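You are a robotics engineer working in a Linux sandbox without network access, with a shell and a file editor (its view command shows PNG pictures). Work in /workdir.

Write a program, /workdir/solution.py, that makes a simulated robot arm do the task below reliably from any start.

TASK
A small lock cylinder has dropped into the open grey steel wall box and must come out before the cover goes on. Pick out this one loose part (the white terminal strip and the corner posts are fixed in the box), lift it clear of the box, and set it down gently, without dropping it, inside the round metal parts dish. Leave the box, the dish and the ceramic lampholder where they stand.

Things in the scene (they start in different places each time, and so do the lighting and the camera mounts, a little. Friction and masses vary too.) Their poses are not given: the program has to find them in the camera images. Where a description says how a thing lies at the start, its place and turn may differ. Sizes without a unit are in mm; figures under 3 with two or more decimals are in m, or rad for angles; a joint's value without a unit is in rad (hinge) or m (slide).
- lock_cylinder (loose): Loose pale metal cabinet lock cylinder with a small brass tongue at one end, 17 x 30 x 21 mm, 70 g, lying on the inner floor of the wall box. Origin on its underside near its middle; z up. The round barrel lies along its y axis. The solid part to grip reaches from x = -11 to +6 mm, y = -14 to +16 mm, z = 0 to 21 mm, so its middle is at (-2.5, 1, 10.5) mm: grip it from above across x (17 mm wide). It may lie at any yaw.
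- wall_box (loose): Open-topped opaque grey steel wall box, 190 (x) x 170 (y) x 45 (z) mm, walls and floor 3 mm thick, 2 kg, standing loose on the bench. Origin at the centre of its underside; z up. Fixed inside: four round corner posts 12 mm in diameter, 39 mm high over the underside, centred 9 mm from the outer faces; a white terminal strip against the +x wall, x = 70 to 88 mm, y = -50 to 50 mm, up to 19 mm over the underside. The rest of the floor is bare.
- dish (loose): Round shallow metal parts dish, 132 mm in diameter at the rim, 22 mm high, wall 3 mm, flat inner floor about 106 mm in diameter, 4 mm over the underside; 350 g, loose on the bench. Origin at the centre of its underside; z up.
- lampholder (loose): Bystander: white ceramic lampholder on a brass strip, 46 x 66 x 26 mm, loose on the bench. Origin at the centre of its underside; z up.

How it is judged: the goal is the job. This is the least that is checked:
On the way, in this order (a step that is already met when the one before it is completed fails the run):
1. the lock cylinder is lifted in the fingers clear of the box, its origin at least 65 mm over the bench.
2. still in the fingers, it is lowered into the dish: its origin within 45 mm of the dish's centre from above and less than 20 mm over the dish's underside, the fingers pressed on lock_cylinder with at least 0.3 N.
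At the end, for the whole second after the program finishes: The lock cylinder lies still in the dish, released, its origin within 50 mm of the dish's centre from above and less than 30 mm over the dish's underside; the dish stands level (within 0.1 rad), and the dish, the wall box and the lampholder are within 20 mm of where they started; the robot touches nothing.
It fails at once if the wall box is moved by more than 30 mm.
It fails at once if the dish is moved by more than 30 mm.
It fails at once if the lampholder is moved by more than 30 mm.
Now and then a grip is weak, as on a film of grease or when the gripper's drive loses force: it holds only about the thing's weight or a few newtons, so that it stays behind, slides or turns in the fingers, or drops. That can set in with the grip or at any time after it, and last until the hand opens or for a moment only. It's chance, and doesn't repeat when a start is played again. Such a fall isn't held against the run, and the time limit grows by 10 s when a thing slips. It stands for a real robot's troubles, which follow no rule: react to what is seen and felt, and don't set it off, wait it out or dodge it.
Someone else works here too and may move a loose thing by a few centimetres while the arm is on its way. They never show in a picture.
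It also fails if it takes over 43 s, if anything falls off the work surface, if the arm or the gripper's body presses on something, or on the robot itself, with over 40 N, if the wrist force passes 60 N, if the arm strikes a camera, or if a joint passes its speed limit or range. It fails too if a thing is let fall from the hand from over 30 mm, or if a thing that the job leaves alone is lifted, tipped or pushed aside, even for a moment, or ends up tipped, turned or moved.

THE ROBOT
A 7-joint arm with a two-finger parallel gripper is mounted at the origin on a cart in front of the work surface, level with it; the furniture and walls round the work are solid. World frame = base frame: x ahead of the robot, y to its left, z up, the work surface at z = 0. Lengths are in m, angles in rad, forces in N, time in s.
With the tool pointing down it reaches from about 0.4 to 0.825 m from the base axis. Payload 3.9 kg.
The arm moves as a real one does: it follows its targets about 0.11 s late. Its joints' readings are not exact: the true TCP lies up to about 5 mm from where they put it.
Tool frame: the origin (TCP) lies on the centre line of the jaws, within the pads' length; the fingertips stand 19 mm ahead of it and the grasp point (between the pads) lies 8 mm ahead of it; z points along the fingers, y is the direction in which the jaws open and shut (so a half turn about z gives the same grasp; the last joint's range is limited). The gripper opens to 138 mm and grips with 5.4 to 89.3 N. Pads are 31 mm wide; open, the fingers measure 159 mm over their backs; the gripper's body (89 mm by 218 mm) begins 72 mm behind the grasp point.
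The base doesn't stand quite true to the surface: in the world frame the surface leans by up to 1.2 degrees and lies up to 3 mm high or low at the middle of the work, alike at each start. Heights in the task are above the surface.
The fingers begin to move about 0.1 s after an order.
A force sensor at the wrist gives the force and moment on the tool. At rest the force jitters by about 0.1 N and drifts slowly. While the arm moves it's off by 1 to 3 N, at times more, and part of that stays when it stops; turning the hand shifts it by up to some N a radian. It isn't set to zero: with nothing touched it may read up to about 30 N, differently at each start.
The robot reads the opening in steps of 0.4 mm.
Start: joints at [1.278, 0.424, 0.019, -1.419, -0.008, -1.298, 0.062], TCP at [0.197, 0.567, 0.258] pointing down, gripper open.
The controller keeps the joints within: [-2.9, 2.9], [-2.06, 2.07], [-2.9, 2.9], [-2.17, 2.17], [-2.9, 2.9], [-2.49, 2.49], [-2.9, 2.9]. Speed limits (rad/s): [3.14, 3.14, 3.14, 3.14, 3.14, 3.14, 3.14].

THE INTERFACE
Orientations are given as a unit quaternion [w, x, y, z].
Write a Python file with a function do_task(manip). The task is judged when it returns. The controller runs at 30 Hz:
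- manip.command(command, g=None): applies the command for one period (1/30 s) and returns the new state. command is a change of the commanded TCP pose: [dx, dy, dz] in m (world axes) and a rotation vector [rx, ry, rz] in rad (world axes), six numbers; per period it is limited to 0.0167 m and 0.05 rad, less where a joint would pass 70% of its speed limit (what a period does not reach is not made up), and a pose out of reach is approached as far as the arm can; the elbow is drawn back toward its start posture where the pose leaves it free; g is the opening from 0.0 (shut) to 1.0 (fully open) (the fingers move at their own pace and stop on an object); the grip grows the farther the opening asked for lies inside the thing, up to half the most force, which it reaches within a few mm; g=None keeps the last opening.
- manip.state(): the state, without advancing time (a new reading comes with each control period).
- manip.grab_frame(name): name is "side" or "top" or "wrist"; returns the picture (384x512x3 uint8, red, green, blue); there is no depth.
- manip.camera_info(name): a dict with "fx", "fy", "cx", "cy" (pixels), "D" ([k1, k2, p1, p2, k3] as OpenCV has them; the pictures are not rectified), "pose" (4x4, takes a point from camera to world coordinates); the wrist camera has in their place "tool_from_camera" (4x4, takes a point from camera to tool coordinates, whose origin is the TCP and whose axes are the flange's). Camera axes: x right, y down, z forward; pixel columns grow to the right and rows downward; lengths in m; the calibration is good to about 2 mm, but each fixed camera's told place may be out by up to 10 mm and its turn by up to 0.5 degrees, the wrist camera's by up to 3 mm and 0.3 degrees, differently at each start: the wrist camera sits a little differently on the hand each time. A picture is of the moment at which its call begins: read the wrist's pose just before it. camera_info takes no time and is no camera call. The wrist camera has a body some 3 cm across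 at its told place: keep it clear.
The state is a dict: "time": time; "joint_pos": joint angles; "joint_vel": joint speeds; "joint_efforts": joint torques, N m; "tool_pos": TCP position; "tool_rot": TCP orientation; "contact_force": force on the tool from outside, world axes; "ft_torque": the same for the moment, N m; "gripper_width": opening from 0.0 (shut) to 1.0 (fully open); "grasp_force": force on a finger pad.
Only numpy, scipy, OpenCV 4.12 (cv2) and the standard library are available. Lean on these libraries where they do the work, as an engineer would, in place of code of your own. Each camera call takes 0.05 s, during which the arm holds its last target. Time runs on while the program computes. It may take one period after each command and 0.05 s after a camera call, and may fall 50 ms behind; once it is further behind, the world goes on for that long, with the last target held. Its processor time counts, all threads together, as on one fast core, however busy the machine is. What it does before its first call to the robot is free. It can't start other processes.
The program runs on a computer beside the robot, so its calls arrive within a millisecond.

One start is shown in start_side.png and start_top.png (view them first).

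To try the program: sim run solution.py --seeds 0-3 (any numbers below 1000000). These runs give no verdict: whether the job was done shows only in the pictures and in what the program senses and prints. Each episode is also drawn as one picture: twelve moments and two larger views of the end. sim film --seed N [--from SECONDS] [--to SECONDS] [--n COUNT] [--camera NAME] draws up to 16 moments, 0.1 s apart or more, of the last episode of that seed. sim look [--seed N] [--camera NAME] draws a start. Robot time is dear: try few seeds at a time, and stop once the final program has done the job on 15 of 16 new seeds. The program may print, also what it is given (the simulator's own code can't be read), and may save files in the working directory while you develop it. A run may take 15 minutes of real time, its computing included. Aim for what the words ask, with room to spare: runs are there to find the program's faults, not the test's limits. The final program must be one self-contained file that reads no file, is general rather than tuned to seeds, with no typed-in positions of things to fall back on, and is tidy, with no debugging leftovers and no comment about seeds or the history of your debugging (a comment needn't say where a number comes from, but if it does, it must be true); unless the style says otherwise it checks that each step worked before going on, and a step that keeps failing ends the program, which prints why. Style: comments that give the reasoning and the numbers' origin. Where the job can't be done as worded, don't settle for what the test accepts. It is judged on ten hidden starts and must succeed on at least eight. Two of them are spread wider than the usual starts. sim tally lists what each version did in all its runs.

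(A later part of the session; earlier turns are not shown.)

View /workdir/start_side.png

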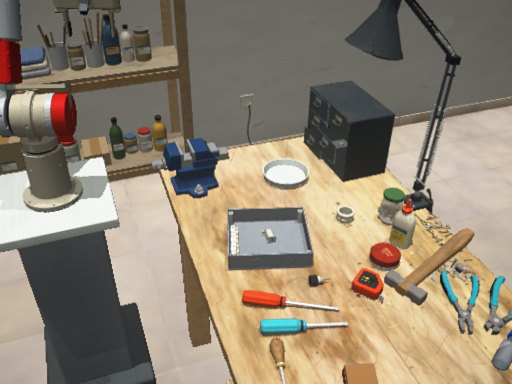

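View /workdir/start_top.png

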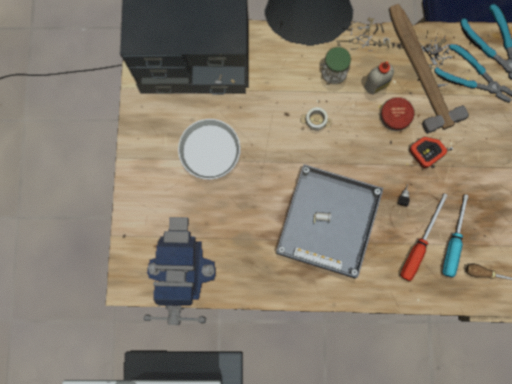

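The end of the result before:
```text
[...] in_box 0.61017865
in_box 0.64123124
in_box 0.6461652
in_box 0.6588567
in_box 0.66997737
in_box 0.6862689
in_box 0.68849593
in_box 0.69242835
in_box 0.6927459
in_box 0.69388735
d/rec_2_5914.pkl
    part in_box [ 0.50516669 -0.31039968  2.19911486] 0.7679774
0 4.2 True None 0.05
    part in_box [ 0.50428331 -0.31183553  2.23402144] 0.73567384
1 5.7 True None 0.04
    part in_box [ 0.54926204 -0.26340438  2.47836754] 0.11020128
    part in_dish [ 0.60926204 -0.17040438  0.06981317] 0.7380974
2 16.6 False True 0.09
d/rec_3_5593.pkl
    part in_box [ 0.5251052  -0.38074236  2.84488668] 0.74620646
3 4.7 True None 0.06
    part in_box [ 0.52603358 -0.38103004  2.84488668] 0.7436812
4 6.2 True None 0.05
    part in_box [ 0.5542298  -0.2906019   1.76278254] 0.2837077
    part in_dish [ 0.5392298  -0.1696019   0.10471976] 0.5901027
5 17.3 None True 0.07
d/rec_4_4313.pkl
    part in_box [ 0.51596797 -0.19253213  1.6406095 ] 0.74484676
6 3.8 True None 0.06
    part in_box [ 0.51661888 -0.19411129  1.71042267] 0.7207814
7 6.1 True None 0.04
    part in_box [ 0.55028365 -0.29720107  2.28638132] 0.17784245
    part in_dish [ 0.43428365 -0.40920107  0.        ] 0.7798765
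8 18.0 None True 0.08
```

```bash
cd /workdir; mkdir -p old; mv d/rec_* old/; bash dev.sh 30,34,5,60; python3 plot.py d/rec_*; mv d/rec_* old/;  bash dev.sh 1,3,4,11 "[22,26,30]"; python3 off_w.py d/rec_* >/dev/null
```

View /workdir/m2.png

View /workdir/m.png

```text
seed 30: ran (17.35 s, 0.35 s of it while the program computed)
  peaks (forces smoothed over 0.04 s; joint_speed as a share of its limit): {'wrist_N': 7.74, 'joint_speed': 0.21}
  printed:
    REC 7_2949
        part in_box [ 0.53189788 -0.12168153  0.78539816] 0.7099576
        part in_box [ 0.53976127 -0.12006445  0.82030475] 0.75979877
        part in_box [ 0.54031368 -0.11982882  0.82030475] 0.7374993
      7.5 s: touch -0.0038 Grasp(xy=array([ 0.54031368, -0.11982882]), yaw=np.float64(0.5585053606381856), opening=np.float64(0.05604901370514606), width=0.021)
      7.9 s: gripped 16.7 mm with 45 N
     14.0 s: touch -0.0067
        part in_dish [ 0.50435631 -0.44430106  0.48869219] 0.732979
     15.9 s: done [ 0.00021181 -0.00221881]
seed 34: ran (18.36 s, 0.33 s of it while the program computed)
  peaks (forces smoothed over 0.04 s; joint_speed as a share of its limit): {'wrist_N': 7.34, 'joint_speed': 0.2}
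  printed:
    REC 5_5995
        part in_box [ 0.63342577 -0.07633472  1.20427718] 0.7124739
        part in_box [ 0.63613362 -0.06814821  1.1693706 ] 0.74985063
        part in_box [ 0.63692552 -0.06761959  1.18682389] 0.7567593
      7.8 s: touch -0.0027 Grasp(xy=array([ 0.63692552, -0.06761959]), yaw=np.float64(-0.3839724354387521), opening=np.float64(0.061), width=0.033)
      8.2 s: gripped 29.9 mm with 45 N
     14.9 s: touch -0.0088
        part in_dish [ 0.5143664  -0.47115468  1.20427718] 0.80080664
     16.9 s: done [ 0.00029393 -0.00029642]
seed 5: ran (17.12 s, 0.36 s of it while the program computed)
  peaks (forces smoothed over 0.04 s; joint_speed as a share of its limit): {'wrist_N': 6.08, 'joint_speed': 0.26}
  printed:
    REC 8_5488
        part in_box [ 0.5106732  -0.29908122  2.87979327] 0.6337238
        part in_box [ 0.51707393 -0.30371388  2.84488668] 0.7640009
        part in_box [ 0.51901616 -0.30465439  2.84488668] 0.7330361
      8.3 s: touch -0.0050 Grasp(xy=array([ 0.51901616, -0.30465439]), yaw=np.float64(-0.2967059728390371), opening=np.float64(0.049), width=0.021)
      8.7 s: gripped 16.7 mm with 45 N
     13.7 s: touch -0.0036
        part in_box [ 0.57937307 -0.20227911  2.16420827] 0.25084367
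        part in_dish [ 0.63437307 -0.11327911  2.58308729] 0.75934225
     15.7 s: done [-0.00229051 -0.00011002]
seed 60: ran (18.52 s, 0.36 s of it while the program computed)
  peaks (forces smoothed over 0.04 s; joint_speed as a share of its limit): {'wrist_N': 7.98, 'joint_speed': 0.26}
  printed:
    REC 6_1191
        part in_box [ 0.51753129 -0.48112962  2.23402144] 0.69576293
        part in_box [ 0.50542336 -0.48535873  2.23402144] 0.7484637
        part in_box [ 0.50610745 -0.48627578  2.23402144] 0.74180216
      9.3 s: touch -0.0066 Grasp(xy=array([ 0.50610745, -0.48627578]), yaw=np.float64(-0.9075712110370506), opening=np.float64(0.049), width=0.021)
      9.7 s: gripped 16.7 mm with 45 N
     15.1 s: touch -0.0081
        part in_box [ 0.3384435  -0.37736896  3.08923278] 0.0
        part in_dish [ 0.4694435  -0.24536896  2.25147474] 0.75236213
     17.1 s: done [-0.00348936 -0.00131591]
seed 5 drawn, picture: /workdir/pics/film_12_5.png
seed 30 drawn, picture: /workdir/pics/film_12_30.png
seed 34 drawn, picture: /workdir/pics/film_12_34.png
seed 60 drawn, picture: /workdir/pics/film_12_60.png
4 run
seed 1: ran (38.25 s, 1.08 s of it while the program computed)
  peaks (forces smoothed over 0.04 s; joint_speed as a share of its limit): {'wrist_N': 15.25, 'joint_speed': 0.4}
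  printed:
    REC 10_7059
        part in_box [ 0.50698349 -0.25213921  1.23918377] 0.7007901
        part in_box [ 0.51316691 -0.26573067  1.23918377] 0.7632624
        part in_box [ 0.51296031 -0.26711321  1.23918377] 0.7359984
      8.4 s: touch -0.0050 Grasp(xy=array([ 0.51296031, -0.26711321]), yaw=np.float64(-1.902408884673819), opening=np.float64(0.049), width=0.021)
      8.8 s: gripped 16.7 mm with 45 N
    FORCED DROP 10.375 [ 0.54908169 -0.22343816  0.12443785]
     10.9 s: the part slipped out of the fingers
        part in_box [ 0.53736025 -0.16071852  1.60570291] 0.39487267
        part in_dish [ 0.58936025 -0.10271852  0.59341195] 0.06368415
        part on_bench [ 0.64236025 -0.16871852  0.19198622] 0.8760788
        part in_dish [ 0.62151432 -0.12947461  1.67551608] 0.056149323
        part on_bench [ 0.64351432 -0.16847461  0.19198622] 0.8370714
     15.5 s: touch 0.0179 Grasp(xy=array([ 0.64351432, -0.16847461]), yaw=np.float64(0.19198621771937635), opening=np.float64(0.031), width=0.021)
     15.5 s: the hand met something on the way down
        part in_box [ 0.57423526 -0.26903794  0.59341195] 0.2529072
        part in_dish [ 0.68223526 -0.07503794 -0.06981317] 0.058606144
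        part on_bench [ 0.64223526 -0.16903794  0.19198622] 0.86793756
        part in_dish [ 0.60480271 -0.12080815  1.18682389] 0.055098914
        part on_bench [ 0.64280271 -0.16880815  0.19198622] 0.8408417
     19.7 s: touch 0.0173 Grasp(xy=array([ 0.64280271, -0.16880815]), yaw=np.float64(0.19198621771937613), opening=np.float64(0.031), width=0.021)
     19.7 s: the hand met something on the way down
        part in_box [ 0.57383426 -0.26551698  1.88495559] 0.30056888
        part in_dish [ 0.60583426 -0.11051698  0.90757121] 0.037446335
        part on_bench [ 0.64183426 -0.16851698  0.19198622] 0.86670065
        part in_dish [ 0.66261047 -0.10747364  1.91986218] 0.15710583
        part on_bench [ 0.64261047 -0.17047364  0.19198622] 0.8749009
     28.0 s: touch -0.0034 Grasp(xy=array([ 0.6381165 , -0.17266549]), yaw=np.float64(-2.687807048071267), opening=np.float64(0.03804901370514606), width=0.021)
     28.4 s: gripped 16.7 mm with 45 N
     34.9 s: touch -0.0029
        part in_box [ 0.55672721 -0.18062881  1.79768913] 0.69330764
    Giving up: four tries have failed.
seed 3: ran (26.43 s, 0.65 s of it while the program computed)
  peaks (forces smoothed over 0.04 s; joint_speed as a share of its limit): {'wrist_N': 7.09, 'joint_speed': 0.41}
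  printed:
    REC 9_1350
        part in_box [ 0.4991617  -0.40796515 -0.06981317] 0.73930275
        part in_box [ 0.49449187 -0.40206211  0.        ] 0.72710806
        part in_box [ 0.49366182 -0.40251825  0.03490659] 0.72369266
      8.9 s: touch -0.0060 Grasp(xy=array([ 0.49366182, -0.40251825]), yaw=np.float64(0.03490658503988653), opening=np.float64(0.049), width=0.021)
      9.3 s: gripped 16.7 mm with 45 N
    FORCED DROP 10.9 [ 0.54474935 -0.33127434  0.12092269]
     11.4 s: the part slipped out of the fingers
        part in_box [ 0.53325706 -0.27366773  0.82030475] 0.057730846
        part in_dish [ 0.60225706 -0.11766773  1.1693706 ] 0.021531424
        part on_bench [ 0.67825706 -0.31066773  0.08726646] 0.41646037
        part in_box [ 0.53356555 -0.27761241  0.19198622] 0.2038975
        part in_dish [ 0.58356555 -0.09861241  0.57595865] 0.045054313
        part on_bench [ 0.59756555 -0.34761241  2.98451302] 0.89040637
        part in_box [ 0.56173122 -0.35365432  1.79768913] 0.014243947
        part on_bench [ 0.59873122 -0.35265432  2.98451302] 0.83493555
     17.3 s: touch -0.0049 Grasp(xy=array([ 0.60366966, -0.3534365 ]), yaw=np.float64(-0.15707963267948988), opening=np.float64(0.049), width=0.021)
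     17.6 s: gripped 20.6 mm with 45 N
     23.1 s: touch -0.0046
        part in_dish [ 0.62254301 -0.07221476  2.61799388] 0.7986679
     25.0 s: done [-0.00596627  0.00152785]
seed 4: ran (23.01 s, 0.57 s of it while the program computed)
  peaks (forces smoothed over 0.04 s; joint_speed as a share of its limit): {'wrist_N': 6.52, 'joint_speed': 0.31}
  printed:
    REC 11_120
        part in_box [ 0.55803148 -0.16521724  2.25147474] 0.63732517
        part in_box [ 0.56217238 -0.16751735  2.19911486] 0.7484485
        part in_box [ 0.56190403 -0.16726403  2.19911486] 0.732928
      7.7 s: touch -0.0038 Grasp(xy=array([ 0.56190403, -0.16726403]), yaw=np.float64(-0.9424777960769386), opening=np.float64(0.049), width=0.021)
      8.1 s: gripped 16.7 mm with 45 N
    FORCED DROP 9.6583 [ 0.54622695 -0.25807622  0.1230984 ]
     10.2 s: the part slipped out of the fingers
        part in_box [ 0.54233072 -0.25781998  1.6231562 ] 0.21227676
        part in_dish [ 0.50033072 -0.40681998  1.01229097] 0.12832421
        part on_bench [ 0.42533072 -0.38281998  2.58308729] 0.8070399
        part in_dish [ 0.43049819 -0.42246048  2.58308729] 0.15929323
        part on_bench [ 0.42549819 -0.38246048  2.58308729] 0.8116769
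     14.7 s: touch -0.0064 Grasp(xy=array([ 0.41701771, -0.37716129]), yaw=np.float64(-0.5585053606381848), opening=np.float64(0.049), width=0.021)
     15.1 s: gripped 20.6 mm with 45 N
     19.6 s: touch -0.0090
        part in_dish [ 0.47919516 -0.46411729  2.58308729] 0.76377237
     21.6 s: done [ 0.00750327 -0.01024494]
seed 11: ran (23.43 s, 0.53 s of it while the program computed)
  peaks (forces smoothed over 0.04 s; joint_speed as a share of its limit): {'wrist_N': 7.22, 'joint_speed': 0.22}
  printed:
    REC 12_4487
        part in_box [ 0.56691282 -0.11373226  0.85521133] 0.68382233
        part in_box [ 0.57703142 -0.11937846  0.89011792] 0.7327372
        part in_box [ 0.57887864 -0.11769238  0.89011792] 0.723879
      7.6 s: touch -0.0035 Grasp(xy=array([ 0.57887864, -0.11769238]), yaw=np.float64(0.8901179185171075), opening=np.float64(0.049), width=0.021)
      7.9 s: gripped 16.7 mm with 45 N
    FORCED DROP 9.7667 [ 0.54559369 -0.28197966  0.12362967]
     10.3 s: the part slipped out of the fingers
        part in_dish [ 0.5399761  -0.43064554  2.77507351] 0.06350659
        part on_bench [ 0.5549761  -0.28964554  1.23918377] 0.8576518
        part in_box [ 0.55173122 -0.226261    0.20943951] 0.37400374
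        part on_bench [ 0.55773122 -0.286261    1.27409035] 0.7989196
     14.8 s: touch -0.0049 Grasp(xy=array([ 0.55773122, -0.286261  ]), yaw=np.float64(1.274090353955861), opening=np.float64(0.049), width=0.021)
     15.2 s: gripped 20.6 mm with 45 N
     20.0 s: touch -0.0079
        part in_dish [ 0.49388836 -0.41929033  0.9250245 ] 0.7876874
     22.0 s: done [ 0.00308656 -0.00279852]
seed 1 drawn, picture: /workdir/pics/film_16_1.png
seed 3 drawn, picture: /workdir/pics/film_16_3.png
seed 4 drawn, picture: /workdir/pics/film_16_4.png
seed 11 drawn, picture: /workdir/pics/film_16_11.png
4 run
```

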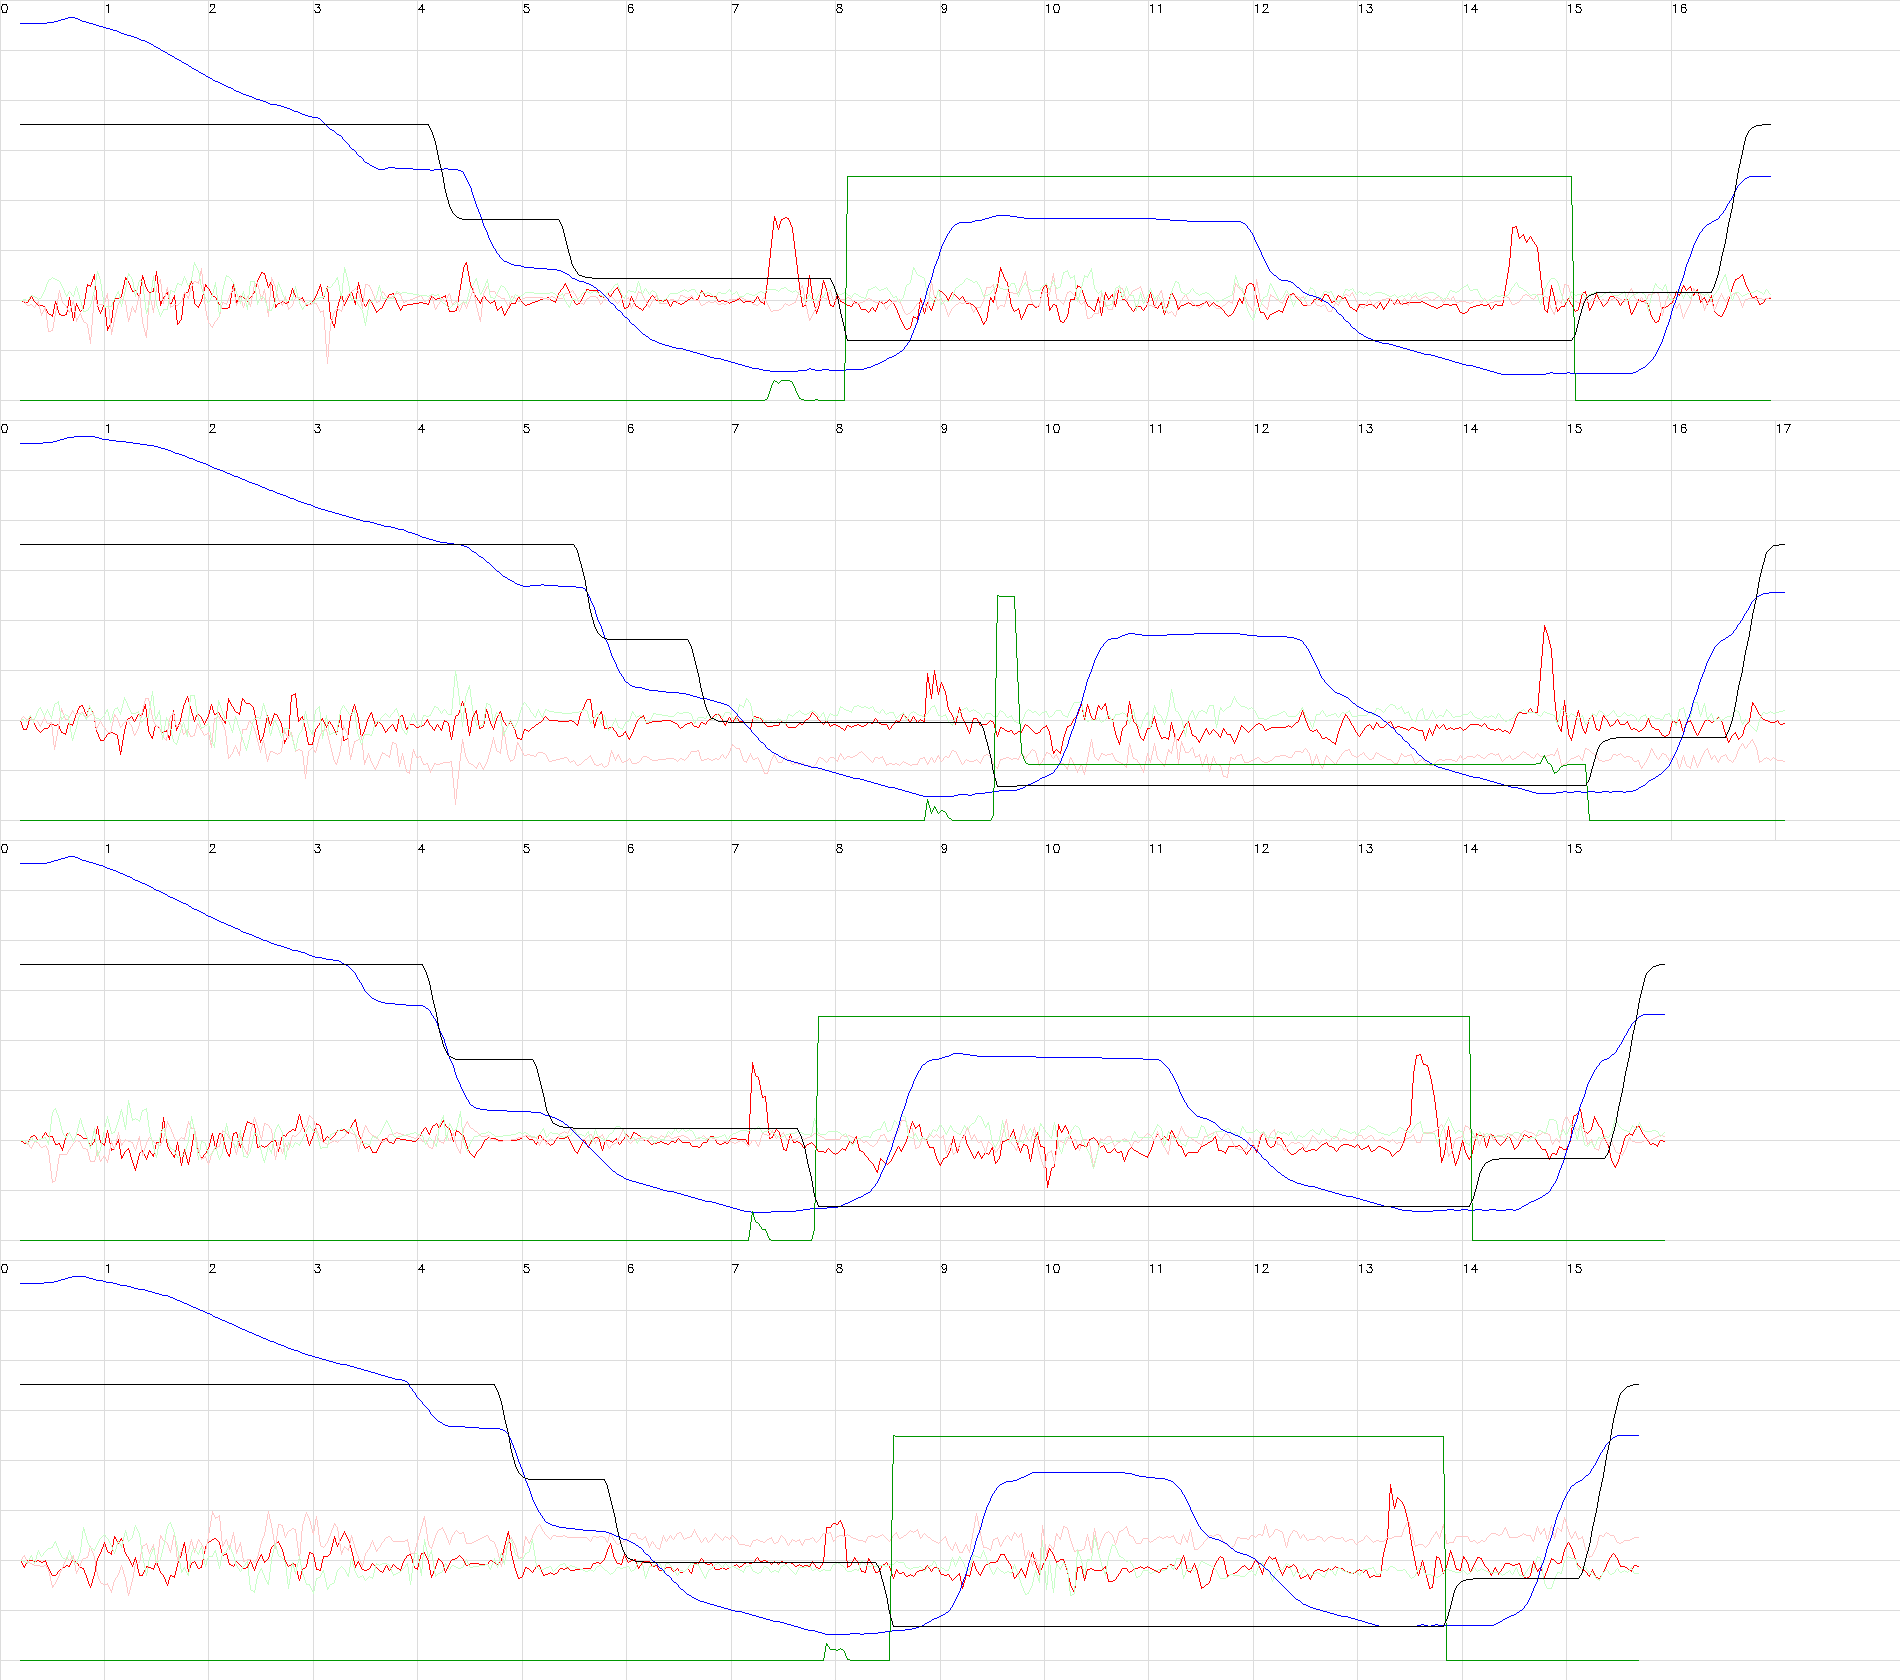

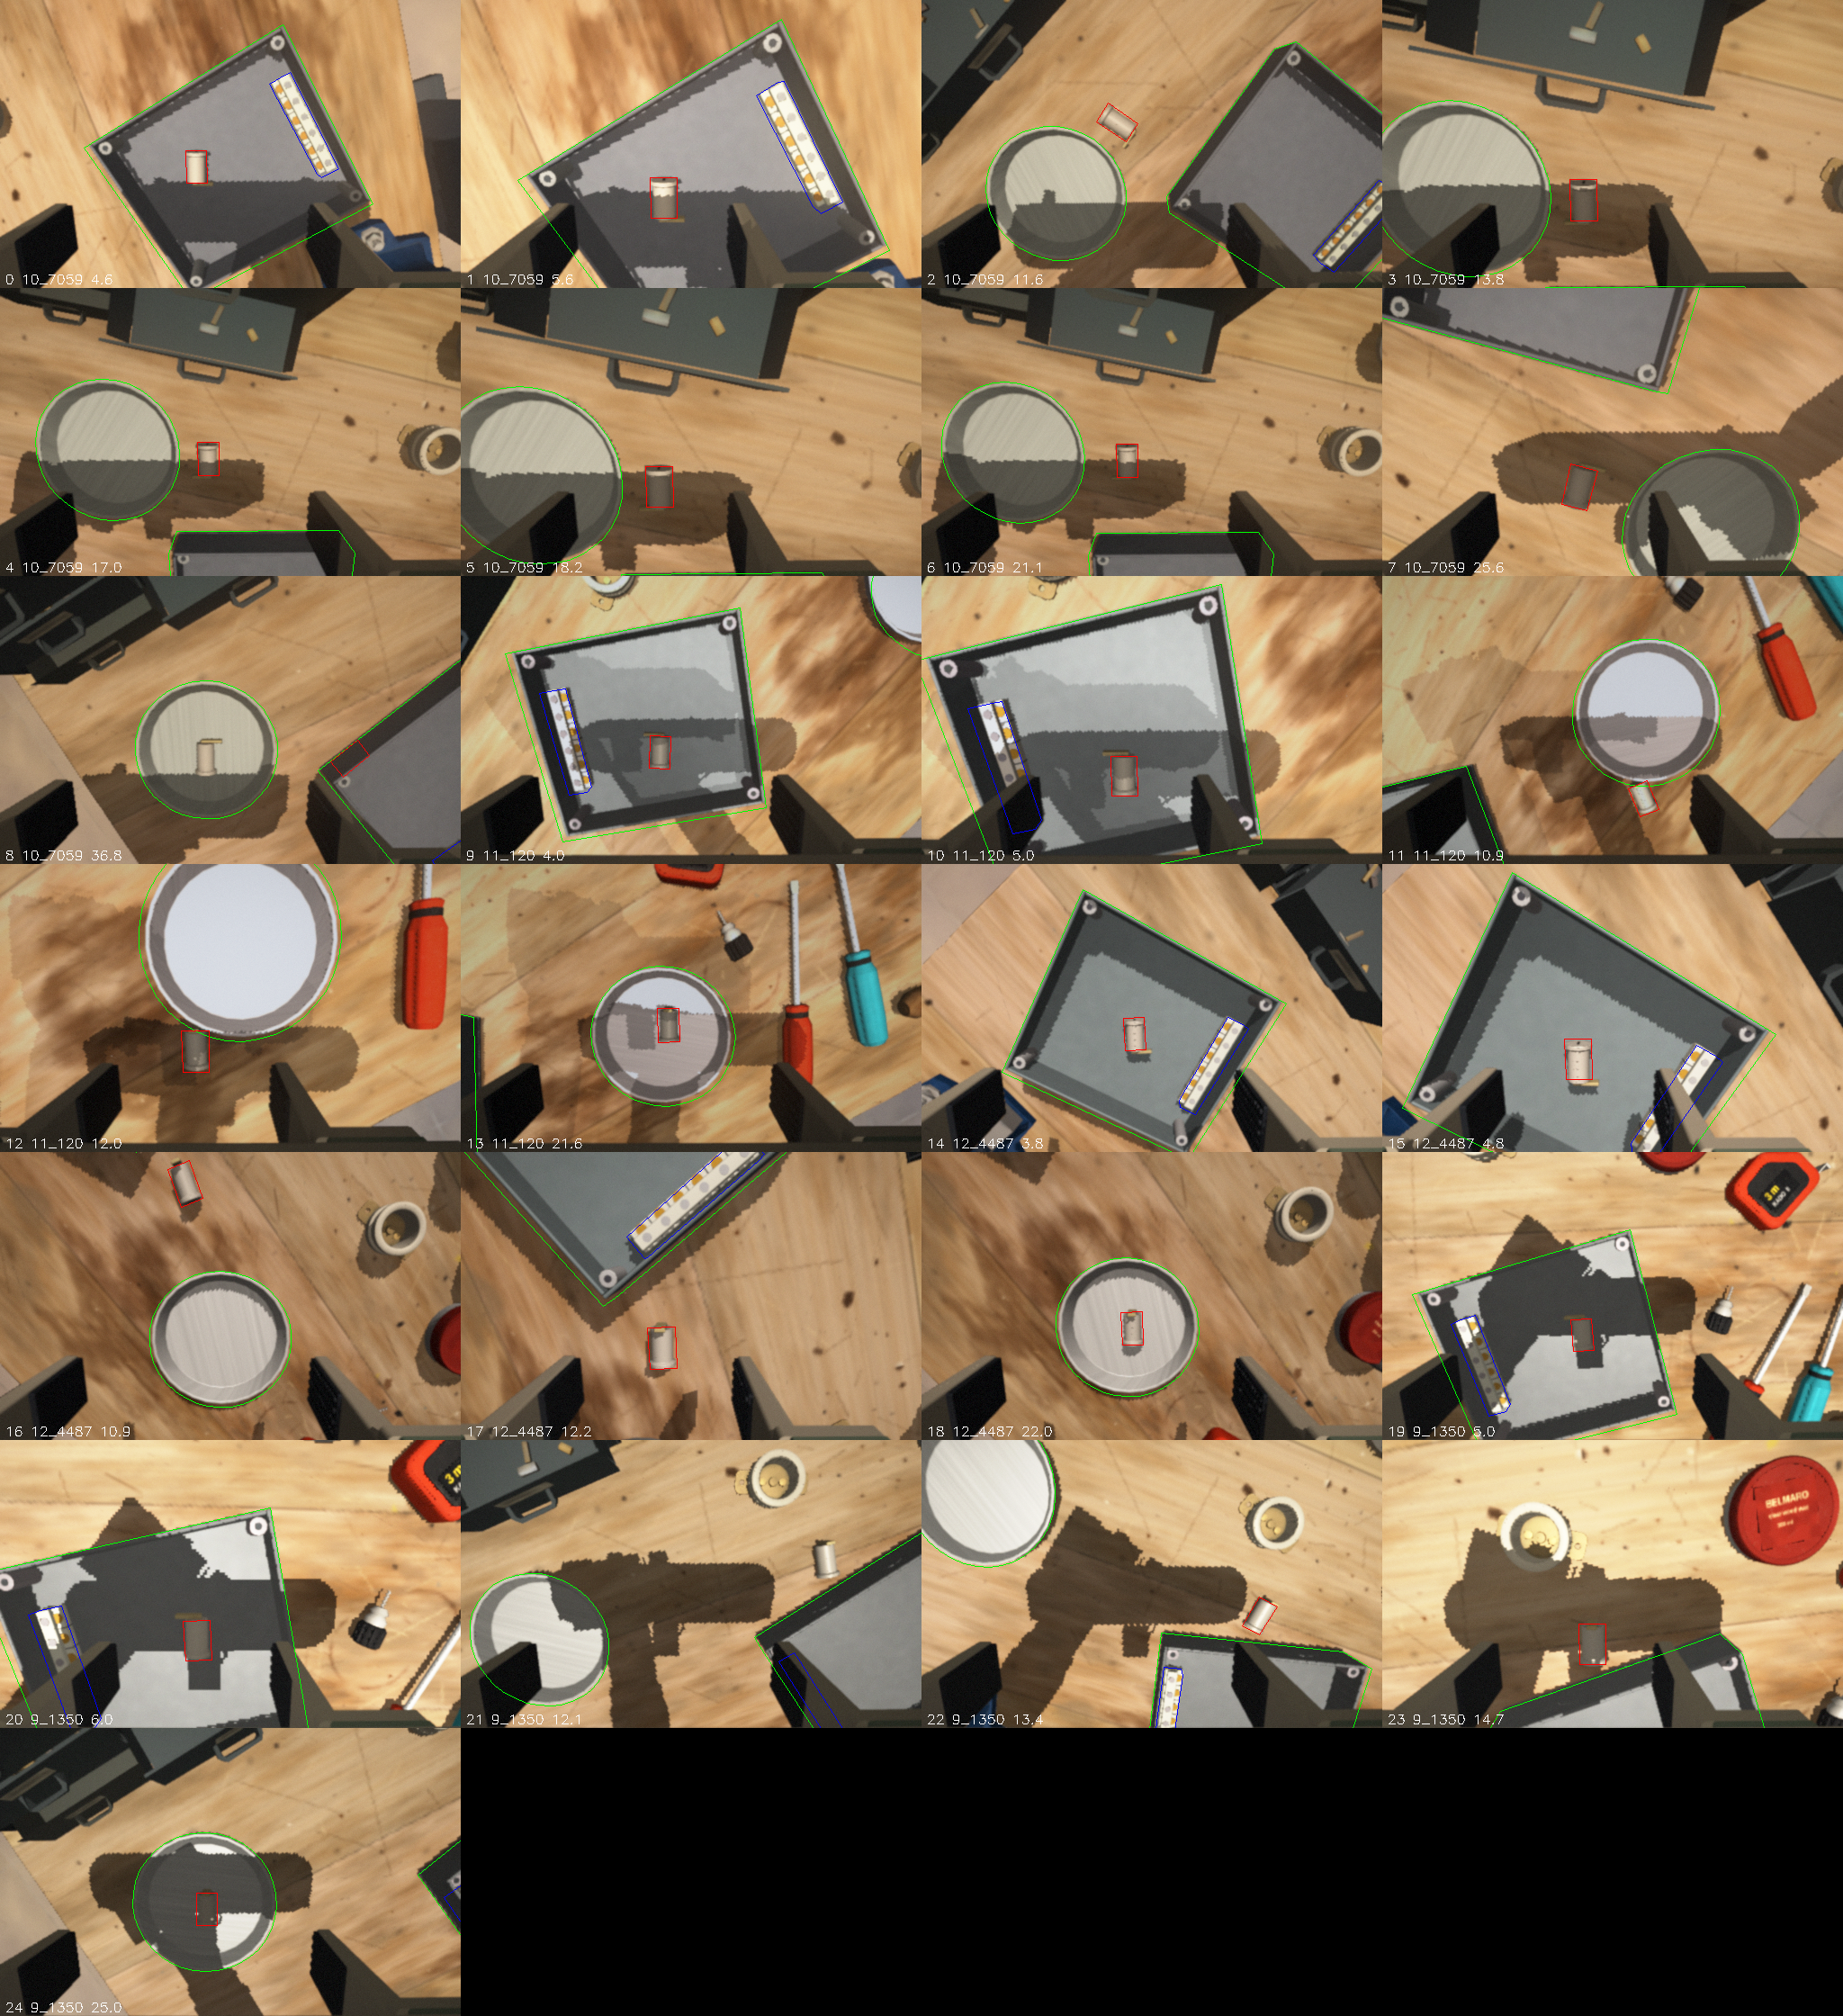

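```bash
cd /workdir; python3 - <<'E'
s=open('solution.py').read()
def between(a,b,new):
    global s
    i=s.index(a);j=s.index(b,i) if b else len(s);s=s[:i]+new+s[j:]
def rep(a,b):
    global s
    assert s.count(a)==1,(a,s.count(a));s=s.replace(a,b)
rep('''    def __init__(self, manip, name):
''','''    def __init__(self, manip, name, bench_z=0.0):
''')
rep('''    box and dish are cool, the part is warmer, and the wooden bench warmer still.
''','''    box and dish are cool, the part is warmer, and the wooden bench warmer still.
    Heights of points are counted from the bench, which lies at bench_z in the world.
''')
rep('''        self.valid = np.ones_like(self.warmth)
''','''        self.valid = np.ones_like(self.warmth)
        self.bench_z = 0.0
''')
rep('''            self.pose = np.asarray(info["pose"])
''','''            self.pose = np.asarray(info["pose"])
        self.bench_z = bench_z
''')
rep("cam = (points - self.pose[:3, 3])","cam = (points + [0, 0, self.bench_z] - self.pose[:3, 3])")
between('def fit_outline','def find_steel','''def fit_outline(view, model, pose):
    """Fit the silhouette of a convex steel thing to the steps from cool to warm near it.

    Returns the pose, or None if less than a third of the outline lies on such steps.
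    The silhouette's size also tells how far off the bench is: that corrects view.bench_z.
    """
    def sides(p):
        corners = view.outline(placed(model, p[1:]) + [0, 0, p[0]]).astype(float)
        along = np.roll(corners, -1, axis=0) - corners
        length = np.linalg.norm(along, axis=1)
        return corners, along, length, np.c_[along[:, 1], -along[:, 0]] / length[:, None]

    def misses(p, points):
        corners, _, _, normal = sides(p)
        pixels = (points @ normal.T - (corners * normal).sum(axis=1)).max(axis=1)
        return np.r_[pixels, p[0] / 0.005]      # holds the height where the outline leaves it open

    count, p = 160, np.r_[0.0, pose]
    for reach in (12, 4):       # pixels searched on either side of the outline
        corners, along, length, normal = sides(p)
        ends = np.cumsum(length)
        s = (np.arange(count) + 0.5) * ends[-1] / count
        i = np.searchsorted(ends, s)
        base = corners[i] + along[i] * (1 - (ends[i] - s) / length[i])[:, None]
        rays = base[:, None] + np.arange(-reach, reach + 1)[None, :, None] * normal[i, None]
        warmth, valid = sample(view.warmth, rays), sample(view.valid, rays) > 0.99
        rise = (warmth[:, 2:] - warmth[:, :-2]) * valid.all(axis=1, keepdims=True)
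        found = rise.max(axis=1) > 0.06
        if found.sum() < count / 3:
            return None
        points = rays[np.arange(count), rise.argmax(axis=1) + 1][found]
        # The offset from 1 gives the difference quotients a step well over float32 noise.
        fit = least_squares(lambda d: misses(p + d - 1, points), np.ones(len(p)),
                            loss="soft_l1", diff_step=1e-4, x_scale="jac", max_nfev=20)
        p = p + fit.x - 1
    if np.sum(np.abs(fit.fun) < 2) < count / 3:
        return None
    view.bench_z += p[0]
    return p[1:]


''')
rep('''    pose, seen = fit_outline(view, BOX_MODEL, rough)
    return pose if seen > 0.35 else None''','''    return fit_outline(view, BOX_MODEL, rough)''')
rep('''    pose, seen = fit_outline(view, DISH_MODEL, rough[:2])
    return pose if seen > 0.35 else None''','''    return fit_outline(view, DISH_MODEL, rough[:2])''')
rep('''    def __init__(self, top):
        self.top = top
''','''    def __init__(self, top, wrist_camera):
        self.top = top
        self.camera_xy = wrist_camera[:2] * [1, -1]     # the tool's y axis flips when it points down
''')
rep("square_grid((0.076, -0.021), 0.02","square_grid(self.camera_xy, 0.02")
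rep('''        top.valid[:] = 1
''','''        top.valid[:] = 1
        top.bench_z = 0.0       # from 1.3 m away, sizes say little about heights
''')
between('    def update_box','    def find_part','''    def update(self, view, here):
        """Refit the box and the dish if they are near; True if the dish was seen."""
        box = dish = None
        if np.linalg.norm(here - self.box[:2]) < 0.22:
            box = find_box(view, self.box[:2], 0.07, self.box[2] + np.radians(range(-20, 21, 4)))
        if box is not None:
            self.box = box
        if np.linalg.norm(here - self.dish) < 0.18:
            dish = find_dish(view, self.dish, 0.07)
        if dish is not None:
            self.dish = dish
        return dish is not None

''')
rep('''        It is looked for in the box and the dish, where it is warmer than the steel,
        and then on the bench, where it is cooler than the wood.
''','''        In the box and the dish it is warmer than the steel; on the bench it is cooler
        than the wood. A match on the ground under centre goes before the others.
''')
rep("view.mask(box, -2)","view.mask(box, -4)")
rep('''        for region, pixels in grounds:
''','''        matches = [(0.0, None)]
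        for region, pixels in grounds:
''')
rep("self.clearance(xy) > 0.002","self.clearance(xy) > 0.003")
rep('''            if score > 0.55:
                return pose
        return None
''','''            if score > 0.55:        # the barrel scores about 0.75, other patterns about 0.4 at most
                matches.append((score + 0.2 * region(centre[None, None]).item(), pose))
        return max(matches, key=lambda match: match[0])[1]
''')
rep("+ 10 * sum(abs(wrap(yaw - b, np.pi)) < 0.4 for b in blocked))","+ 60 * sum(max(0.5 - abs(wrap(yaw - b, np.pi)), 0) for b in blocked))")
between("        forces, speed = [self","        z, free =",'''        forces, speed, threshold = [self.force[2]] * 12, 0.0, 6.0
        # The sensor's offset wanders in motion, so compare two readings with the recent past.
        while min(forces[-2:]) - np.median(forces[-12:-3]) < threshold:
            to_go = self.target[2] - expected_z - doubt
            if self.target[2] < expected_z - doubt - 0.012:
                raise StepFailed("no floor was felt under the hand")
            # Creep, and feel more finely, where contact is due: the arm runs on for 0.11 s.
            speed = min(speed + 0.01, np.clip(5 * to_go, 0.018, 0.06))
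            threshold = 3.0 if to_go < 0.005 else 5.0
            self.step(self.target - [0, 0, speed / RATE])
            forces.append(self.force[2])
''')
rep('''class PartLost(StepFailed):
    """The part has left the fingers."""


''','')
rep('''            self.holding = False
            raise PartLost(''','''            self.holding, self.slipped = False, True
            raise StepFailed(''')
rep('''        self.holding = False
        self.target = self.pos''','''        self.holding = self.slipped = False
        self.target = self.pos''')
rep("self.scene = Scene(top)",'self.scene = Scene(top, np.asarray(manip.camera_info("wrist")["tool_from_camera"])[:3, 3])')
rep('''        self.touched = None ''','''        self.seen_bench_z = 0.0
        self.touched = None ''')
between('    def look(self','    def approach','''    def survey(self):
        """Take a wrist picture and update box and dish; returns it and whether the dish was seen."""
        view = View(self.manip, "wrist", self.seen_bench_z)
        dish_seen = self.scene.update(view, self.arm.pos[:2])
        self.seen_bench_z = np.clip(view.bench_z, -HEIGHT_DOUBT, HEIGHT_DOUBT)
        print("    bench", view.bench_z, dish_seen)
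        return view, dish_seen

    def look(self, reach):
        """True if the part is seen within reach of the spot below the hand."""
        view, _ = self.survey()
        part = self.scene.find_part(view, self.arm.pos[:2], reach)
        if part is not None:
            self.part = part
        return part is not None

''')
rep("self.look(0.13)","self.look(0.18)")
between('    def pick(self)','def do_task','''    def release(self):
        """Open 12 mm to either side: enough to come free, too little to reach a wall."""
        self.arm.holding = False
        self.arm.set_opening(self.arm.width + 0.024)

    def pick(self):
        arm = self.arm
        grasp = self.line_up()
        tips_on_floor = self.scene.floor(self.part[:2]) + TIP_AHEAD
        bench, doubt = self.bench_height(grasp.xy)
        z = arm.touch_down(bench + tips_on_floor, doubt, back_off=TIP_GAP)
        if z > bench + tips_on_floor + doubt:
            self.blocked.append(grasp.yaw)
            raise StepFailed("the hand met something on the way down")
        self.touched, self.blocked = (grasp.xy, z - tips_on_floor), []
        arm.set_opening(0.0)
        if arm.state["grasp_force"] < FIRM_GRIP:
            self.log("the grip is weak; gripping afresh")
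            arm.set_opening(grasp.opening)
            arm.set_opening(0.0)
        self.log(f"gripped {arm.width * 1000:.1f} mm with {arm.state['grasp_force']:.0f} N")
        if not PART_WIDTH - 0.003 < arm.width < PART_LENGTH + 0.008:
            arm.set_opening(grasp.opening)
            raise StepFailed("the fingers did not close on the part")
        arm.holding = True
        arm.rise(CARRY_Z)
        if arm.state["grasp_force"] < FIRM_GRIP:
            # Putting it back where it lay is safer than carrying it over the bench like this.
            arm.move(grasp.xy, HOVER_Z - 0.02, settle=False)
            arm.touch_down(z + TIP_GAP, 0.004, back_off=0.0005)
            arm.holding = False
            arm.set_opening(grasp.opening)
            raise StepFailed("the grip weakened during the lift, so the part was put back")

    def place(self):
        arm, scene = self.arm, self.scene
        if arm.target[2] < CARRY_Z - 0.005:
            arm.rise(CARRY_Z)
        yaw = min(azimuth(scene.dish) + np.linspace(-1.6, 1.6, 17),
                  key=lambda a: abs(a - arm.yaw) + 300 * scene.hand_crowding(scene.dish, a)
                  + 60 * sum(max(0.5 - abs(wrap(a - b, np.pi)), 0) for b in self.blocked))
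        arm.move(scene.dish, CARRY_Z, yaw, speed=0.2)
        if not self.survey()[1]:
            arm.move(scene.dish, LOOK_Z, azimuth(scene.dish))
            if not self.survey()[1]:
                raise StepFailed("the dish is not to be seen")
            arm.move(scene.dish, CARRY_Z, yaw)
        # The dish may be moved meanwhile, so it is looked at again from lower down.
        arm.move(scene.dish, HOVER_Z, yaw)
        self.survey()
        arm.move(scene.dish, HOVER_Z - 0.01, yaw, settle=False)
        part_on_floor = DISH_FLOOR + TIP_AHEAD + TIP_GAP
        bench, doubt = self.bench_height(scene.dish)
        z = arm.touch_down(bench + part_on_floor, doubt, back_off=0.0005)
        # A part that has slid down in the fingers lands early, but not by the rim's height.
        if z > bench + part_on_floor + DISH_HEIGHT - DISH_FLOOR:
            self.blocked.append(yaw)
            raise StepFailed("the hand met something on the way into the dish")
        self.release()
        self.part = np.r_[arm.pos[:2], yaw]

    def check(self):
        """Draw back, and see that the part lies well inside the dish."""
        self.search()
        off_centre = np.linalg.norm(self.part[:2] - self.scene.dish)
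        if off_centre > 0.04:
            raise StepFailed("the part does not lie well inside the dish")
        self.log(f"the part lies in the dish, {off_centre * 1000:.0f} mm from its centre")

    def run(self):
        arm = self.arm
        self.approach()
        for _ in range(TRIES):
            try:
                if not arm.holding:
                    self.search()
                    self.pick()
                self.place()
                self.check()
                return
            except StepFailed as trouble:
                self.log(trouble)
                self.part = np.r_[arm.pos[:2], arm.yaw]
            if arm.state["time"] + TRY_SECONDS > TIME_LIMIT + SLIP_ALLOWANCE * arm.slipped:
                raise StepFailed("there is no time for another try")
        raise StepFailed(f"{TRIES} tries have failed")


''')
rep("RATE = 30\n","RATE = 30\nTIME_LIMIT, SLIP_ALLOWANCE = 43, 10\n\nTRIES, TRY_SECONDS = 5, 11      # one more pick and place takes at least that long\nFIRM_GRIP = 22      # half of the 45 N that an order to shut gives\n")
rep('"xy yaw opening width"','"xy yaw opening"');rep("Grasp(xy, yaw, opening, width)","Grasp(xy, yaw, opening)")
open('solution.py','w').write(s)

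s=open('off_w.py').read()
rep("'top'));print(p)","'top'),np.array([.076,.021,0]));print(p);bz=0")
rep("S.View(M(f),f[0])","S.View(M(f),f[0],bz)")
between("        b=sc","        if f[1]","        d=sc.update(v,here);bz=v.bench_z;b=round(bz*1e3,1)\n");rep(".13 if",".18 if")
open('off_w.py','w').write(s)
E
sed -i 's/S.Scene(v)/S.Scene(v,np.array([.076,.021,0]))/' off_top.py; python3 off_top.py | grep -av part | awk '$4!="0.0" && $4!="-0.0"'; cp m2.png m3.png; python3 off_w.py d/rec_* old/rec_* | sed 's/\[.*\]//' | tr -s ' ' | awk '/part/{printf "%s %.2f | ",$2,$3;next}1'; python3 off_w.py d/rec_* >/dev/null
```

View /workdir/m.png

```text
29 0.12 0.03 75.0 0.065 -0.18 [ 0.4  -0.36]
30 0.12 0.03 -15.0 0.056 0.75 [ 0.49 -0.44]
34 0.11 0.02 -90.0 0.061 -0.23 [ 0.51 -0.46]
57 0.12 0.02 -15.0 0.056 1.11 [ 0.54 -0.31]
d/rec_10_7059.pkl
in_box 0.74 | on_bench 0.59 | 0 4.6 -6.2 False 0.11
in_box 0.71 | on_bench 0.27 | 1 5.6 -6.2 False 0.08
in_box 0.43 | in_dish 0.05 | on_bench 0.88 | 2 11.6 -4.2 True 0.15
in_dish 0.02 | on_bench 0.83 | 3 13.8 -4.6 True 0.07
in_box 0.37 | in_dish 0.06 | on_bench 0.86 | 4 17.0 -4.3 True 0.15
in_dish 0.02 | on_bench 0.83 | 5 18.2 -4.8 True 0.07
in_box 0.37 | in_dish 0.03 | on_bench 0.86 | 6 21.1 -3.9 True 0.15
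in_dish 0.10 | on_bench 0.87 | 7 25.6 -4.9 True 0.07
in_box 0.66 | in_dish 0.72 | on_bench 0.44 | 8 36.8 -4.6 True 0.13
d/rec_11_120.pkl
in_box 0.73 | on_bench 0.67 | 9 4.0 -7.7 False 0.1
in_box 0.73 | on_bench -0.00 | 10 5.0 -7.6 False 0.07
in_box 0.30 | in_dish 0.07 | on_bench 0.83 | 11 10.9 -9.3 True 0.13
in_dish 0.17 | on_bench 0.85 | 12 12.0 -10.6 True 0.06
in_box 0.07 | in_dish 0.78 | on_bench 0.76 | 13 21.6 -8.9 True 0.13
d/rec_12_4487.pkl
in_box 0.72 | on_bench 0.61 | 14 3.8 -6.3 False 0.11
in_box 0.72 | 15 4.8 -6.5 False 0.05
in_dish 0.03 | on_bench 0.85 | 16 10.9 -7.4 True 0.1
in_box 0.00 | on_bench 0.82 | 17 12.2 -7.4 False 0.07
in_dish 0.78 | on_bench 0.55 | 18 22.0 -7.4 True 0.09
d/rec_9_1350.pkl
in_box 0.72 | on_bench 0.66 | 19 5.0 -5.8 False 0.1
in_box 0.73 | on_bench 0.01 | 20 6.0 -5.3 False 0.07
in_box 0.04 | in_dish 0.02 | on_bench 0.89 | 21 12.1 -2.8 True 0.14
in_box 0.15 | in_dish 0.04 | on_bench 0.90 | 22 13.4 -2.5 True 0.14
in_box 0.02 | on_bench 0.84 | 23 14.7 -2.5 False 0.06
in_dish 0.79 | on_bench 0.52 | 24 25.0 -3.4 True 0.09
old/rec_2_5914.pkl
in_box 0.75 | in_dish 0.31 | on_bench 0.69 | 25 4.2 -8.1 False 0.14
in_box 0.73 | on_bench 0.00 | 26 5.7 -7.9 False 0.07
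in_box 0.16 | in_dish 0.73 | on_bench 0.63 | 27 16.6 -5.5 True 0.14
old/rec_3_5593.pkl
in_box 0.73 | in_dish 0.22 | on_bench 0.72 | 28 4.7 -5.0 False 0.14
in_box 0.73 | 29 6.2 -5.6 False 0.05
in_box 0.28 | in_dish 0.60 | on_bench 0.08 | 30 17.3 -3.4 True 0.12
old/rec_4_4313.pkl
in_box 0.74 | in_dish 0.16 | on_bench 0.74 | 31 3.8 -5.5 False 0.14
in_box 0.72 | on_bench 0.00 | 32 6.1 -6.0 False 0.07
in_box 0.19 | in_dish 0.77 | on_bench 0.67 | 33 18.0 -6.3 True 0.13
old/rec_5_5995.pkl
in_box 0.73 | on_bench 0.60 | 34 3.9 -5.2 False 0.1
in_box 0.73 | on_bench 0.00 | 35 5.0 -5.4 False 0.07
in_dish 0.79 | on_bench 0.74 | 36 16.9 -6.2 True 0.09
old/rec_6_1191.pkl
in_box 0.73 | on_bench 0.65 | 37 5.3 -8.6 False 0.11
in_box 0.73 | on_bench 0.00 | 38 6.3 -8.7 False 0.08
in_box 0.21 | in_dish 0.75 | on_bench 0.65 | 39 17.1 -5.2 True 0.13
old/rec_7_2949.pkl
in_box 0.74 | on_bench 0.58 | 40 3.8 -6.9 False 0.11
in_box 0.72 | on_bench 0.00 | 41 4.8 -6.5 False 0.07
in_dish 0.72 | on_bench 0.64 | 42 15.9 -7.8 True 0.1
old/rec_8_5488.pkl
in_box 0.74 | in_dish 0.04 | on_bench 0.66 | 43 4.5 -7.7 False 0.14
in_box 0.73 | 44 5.5 -7.6 False 0.05
in_box 0.20 | in_dish 0.75 | on_bench 0.80 | 45 15.7 -6.5 True 0.14
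```

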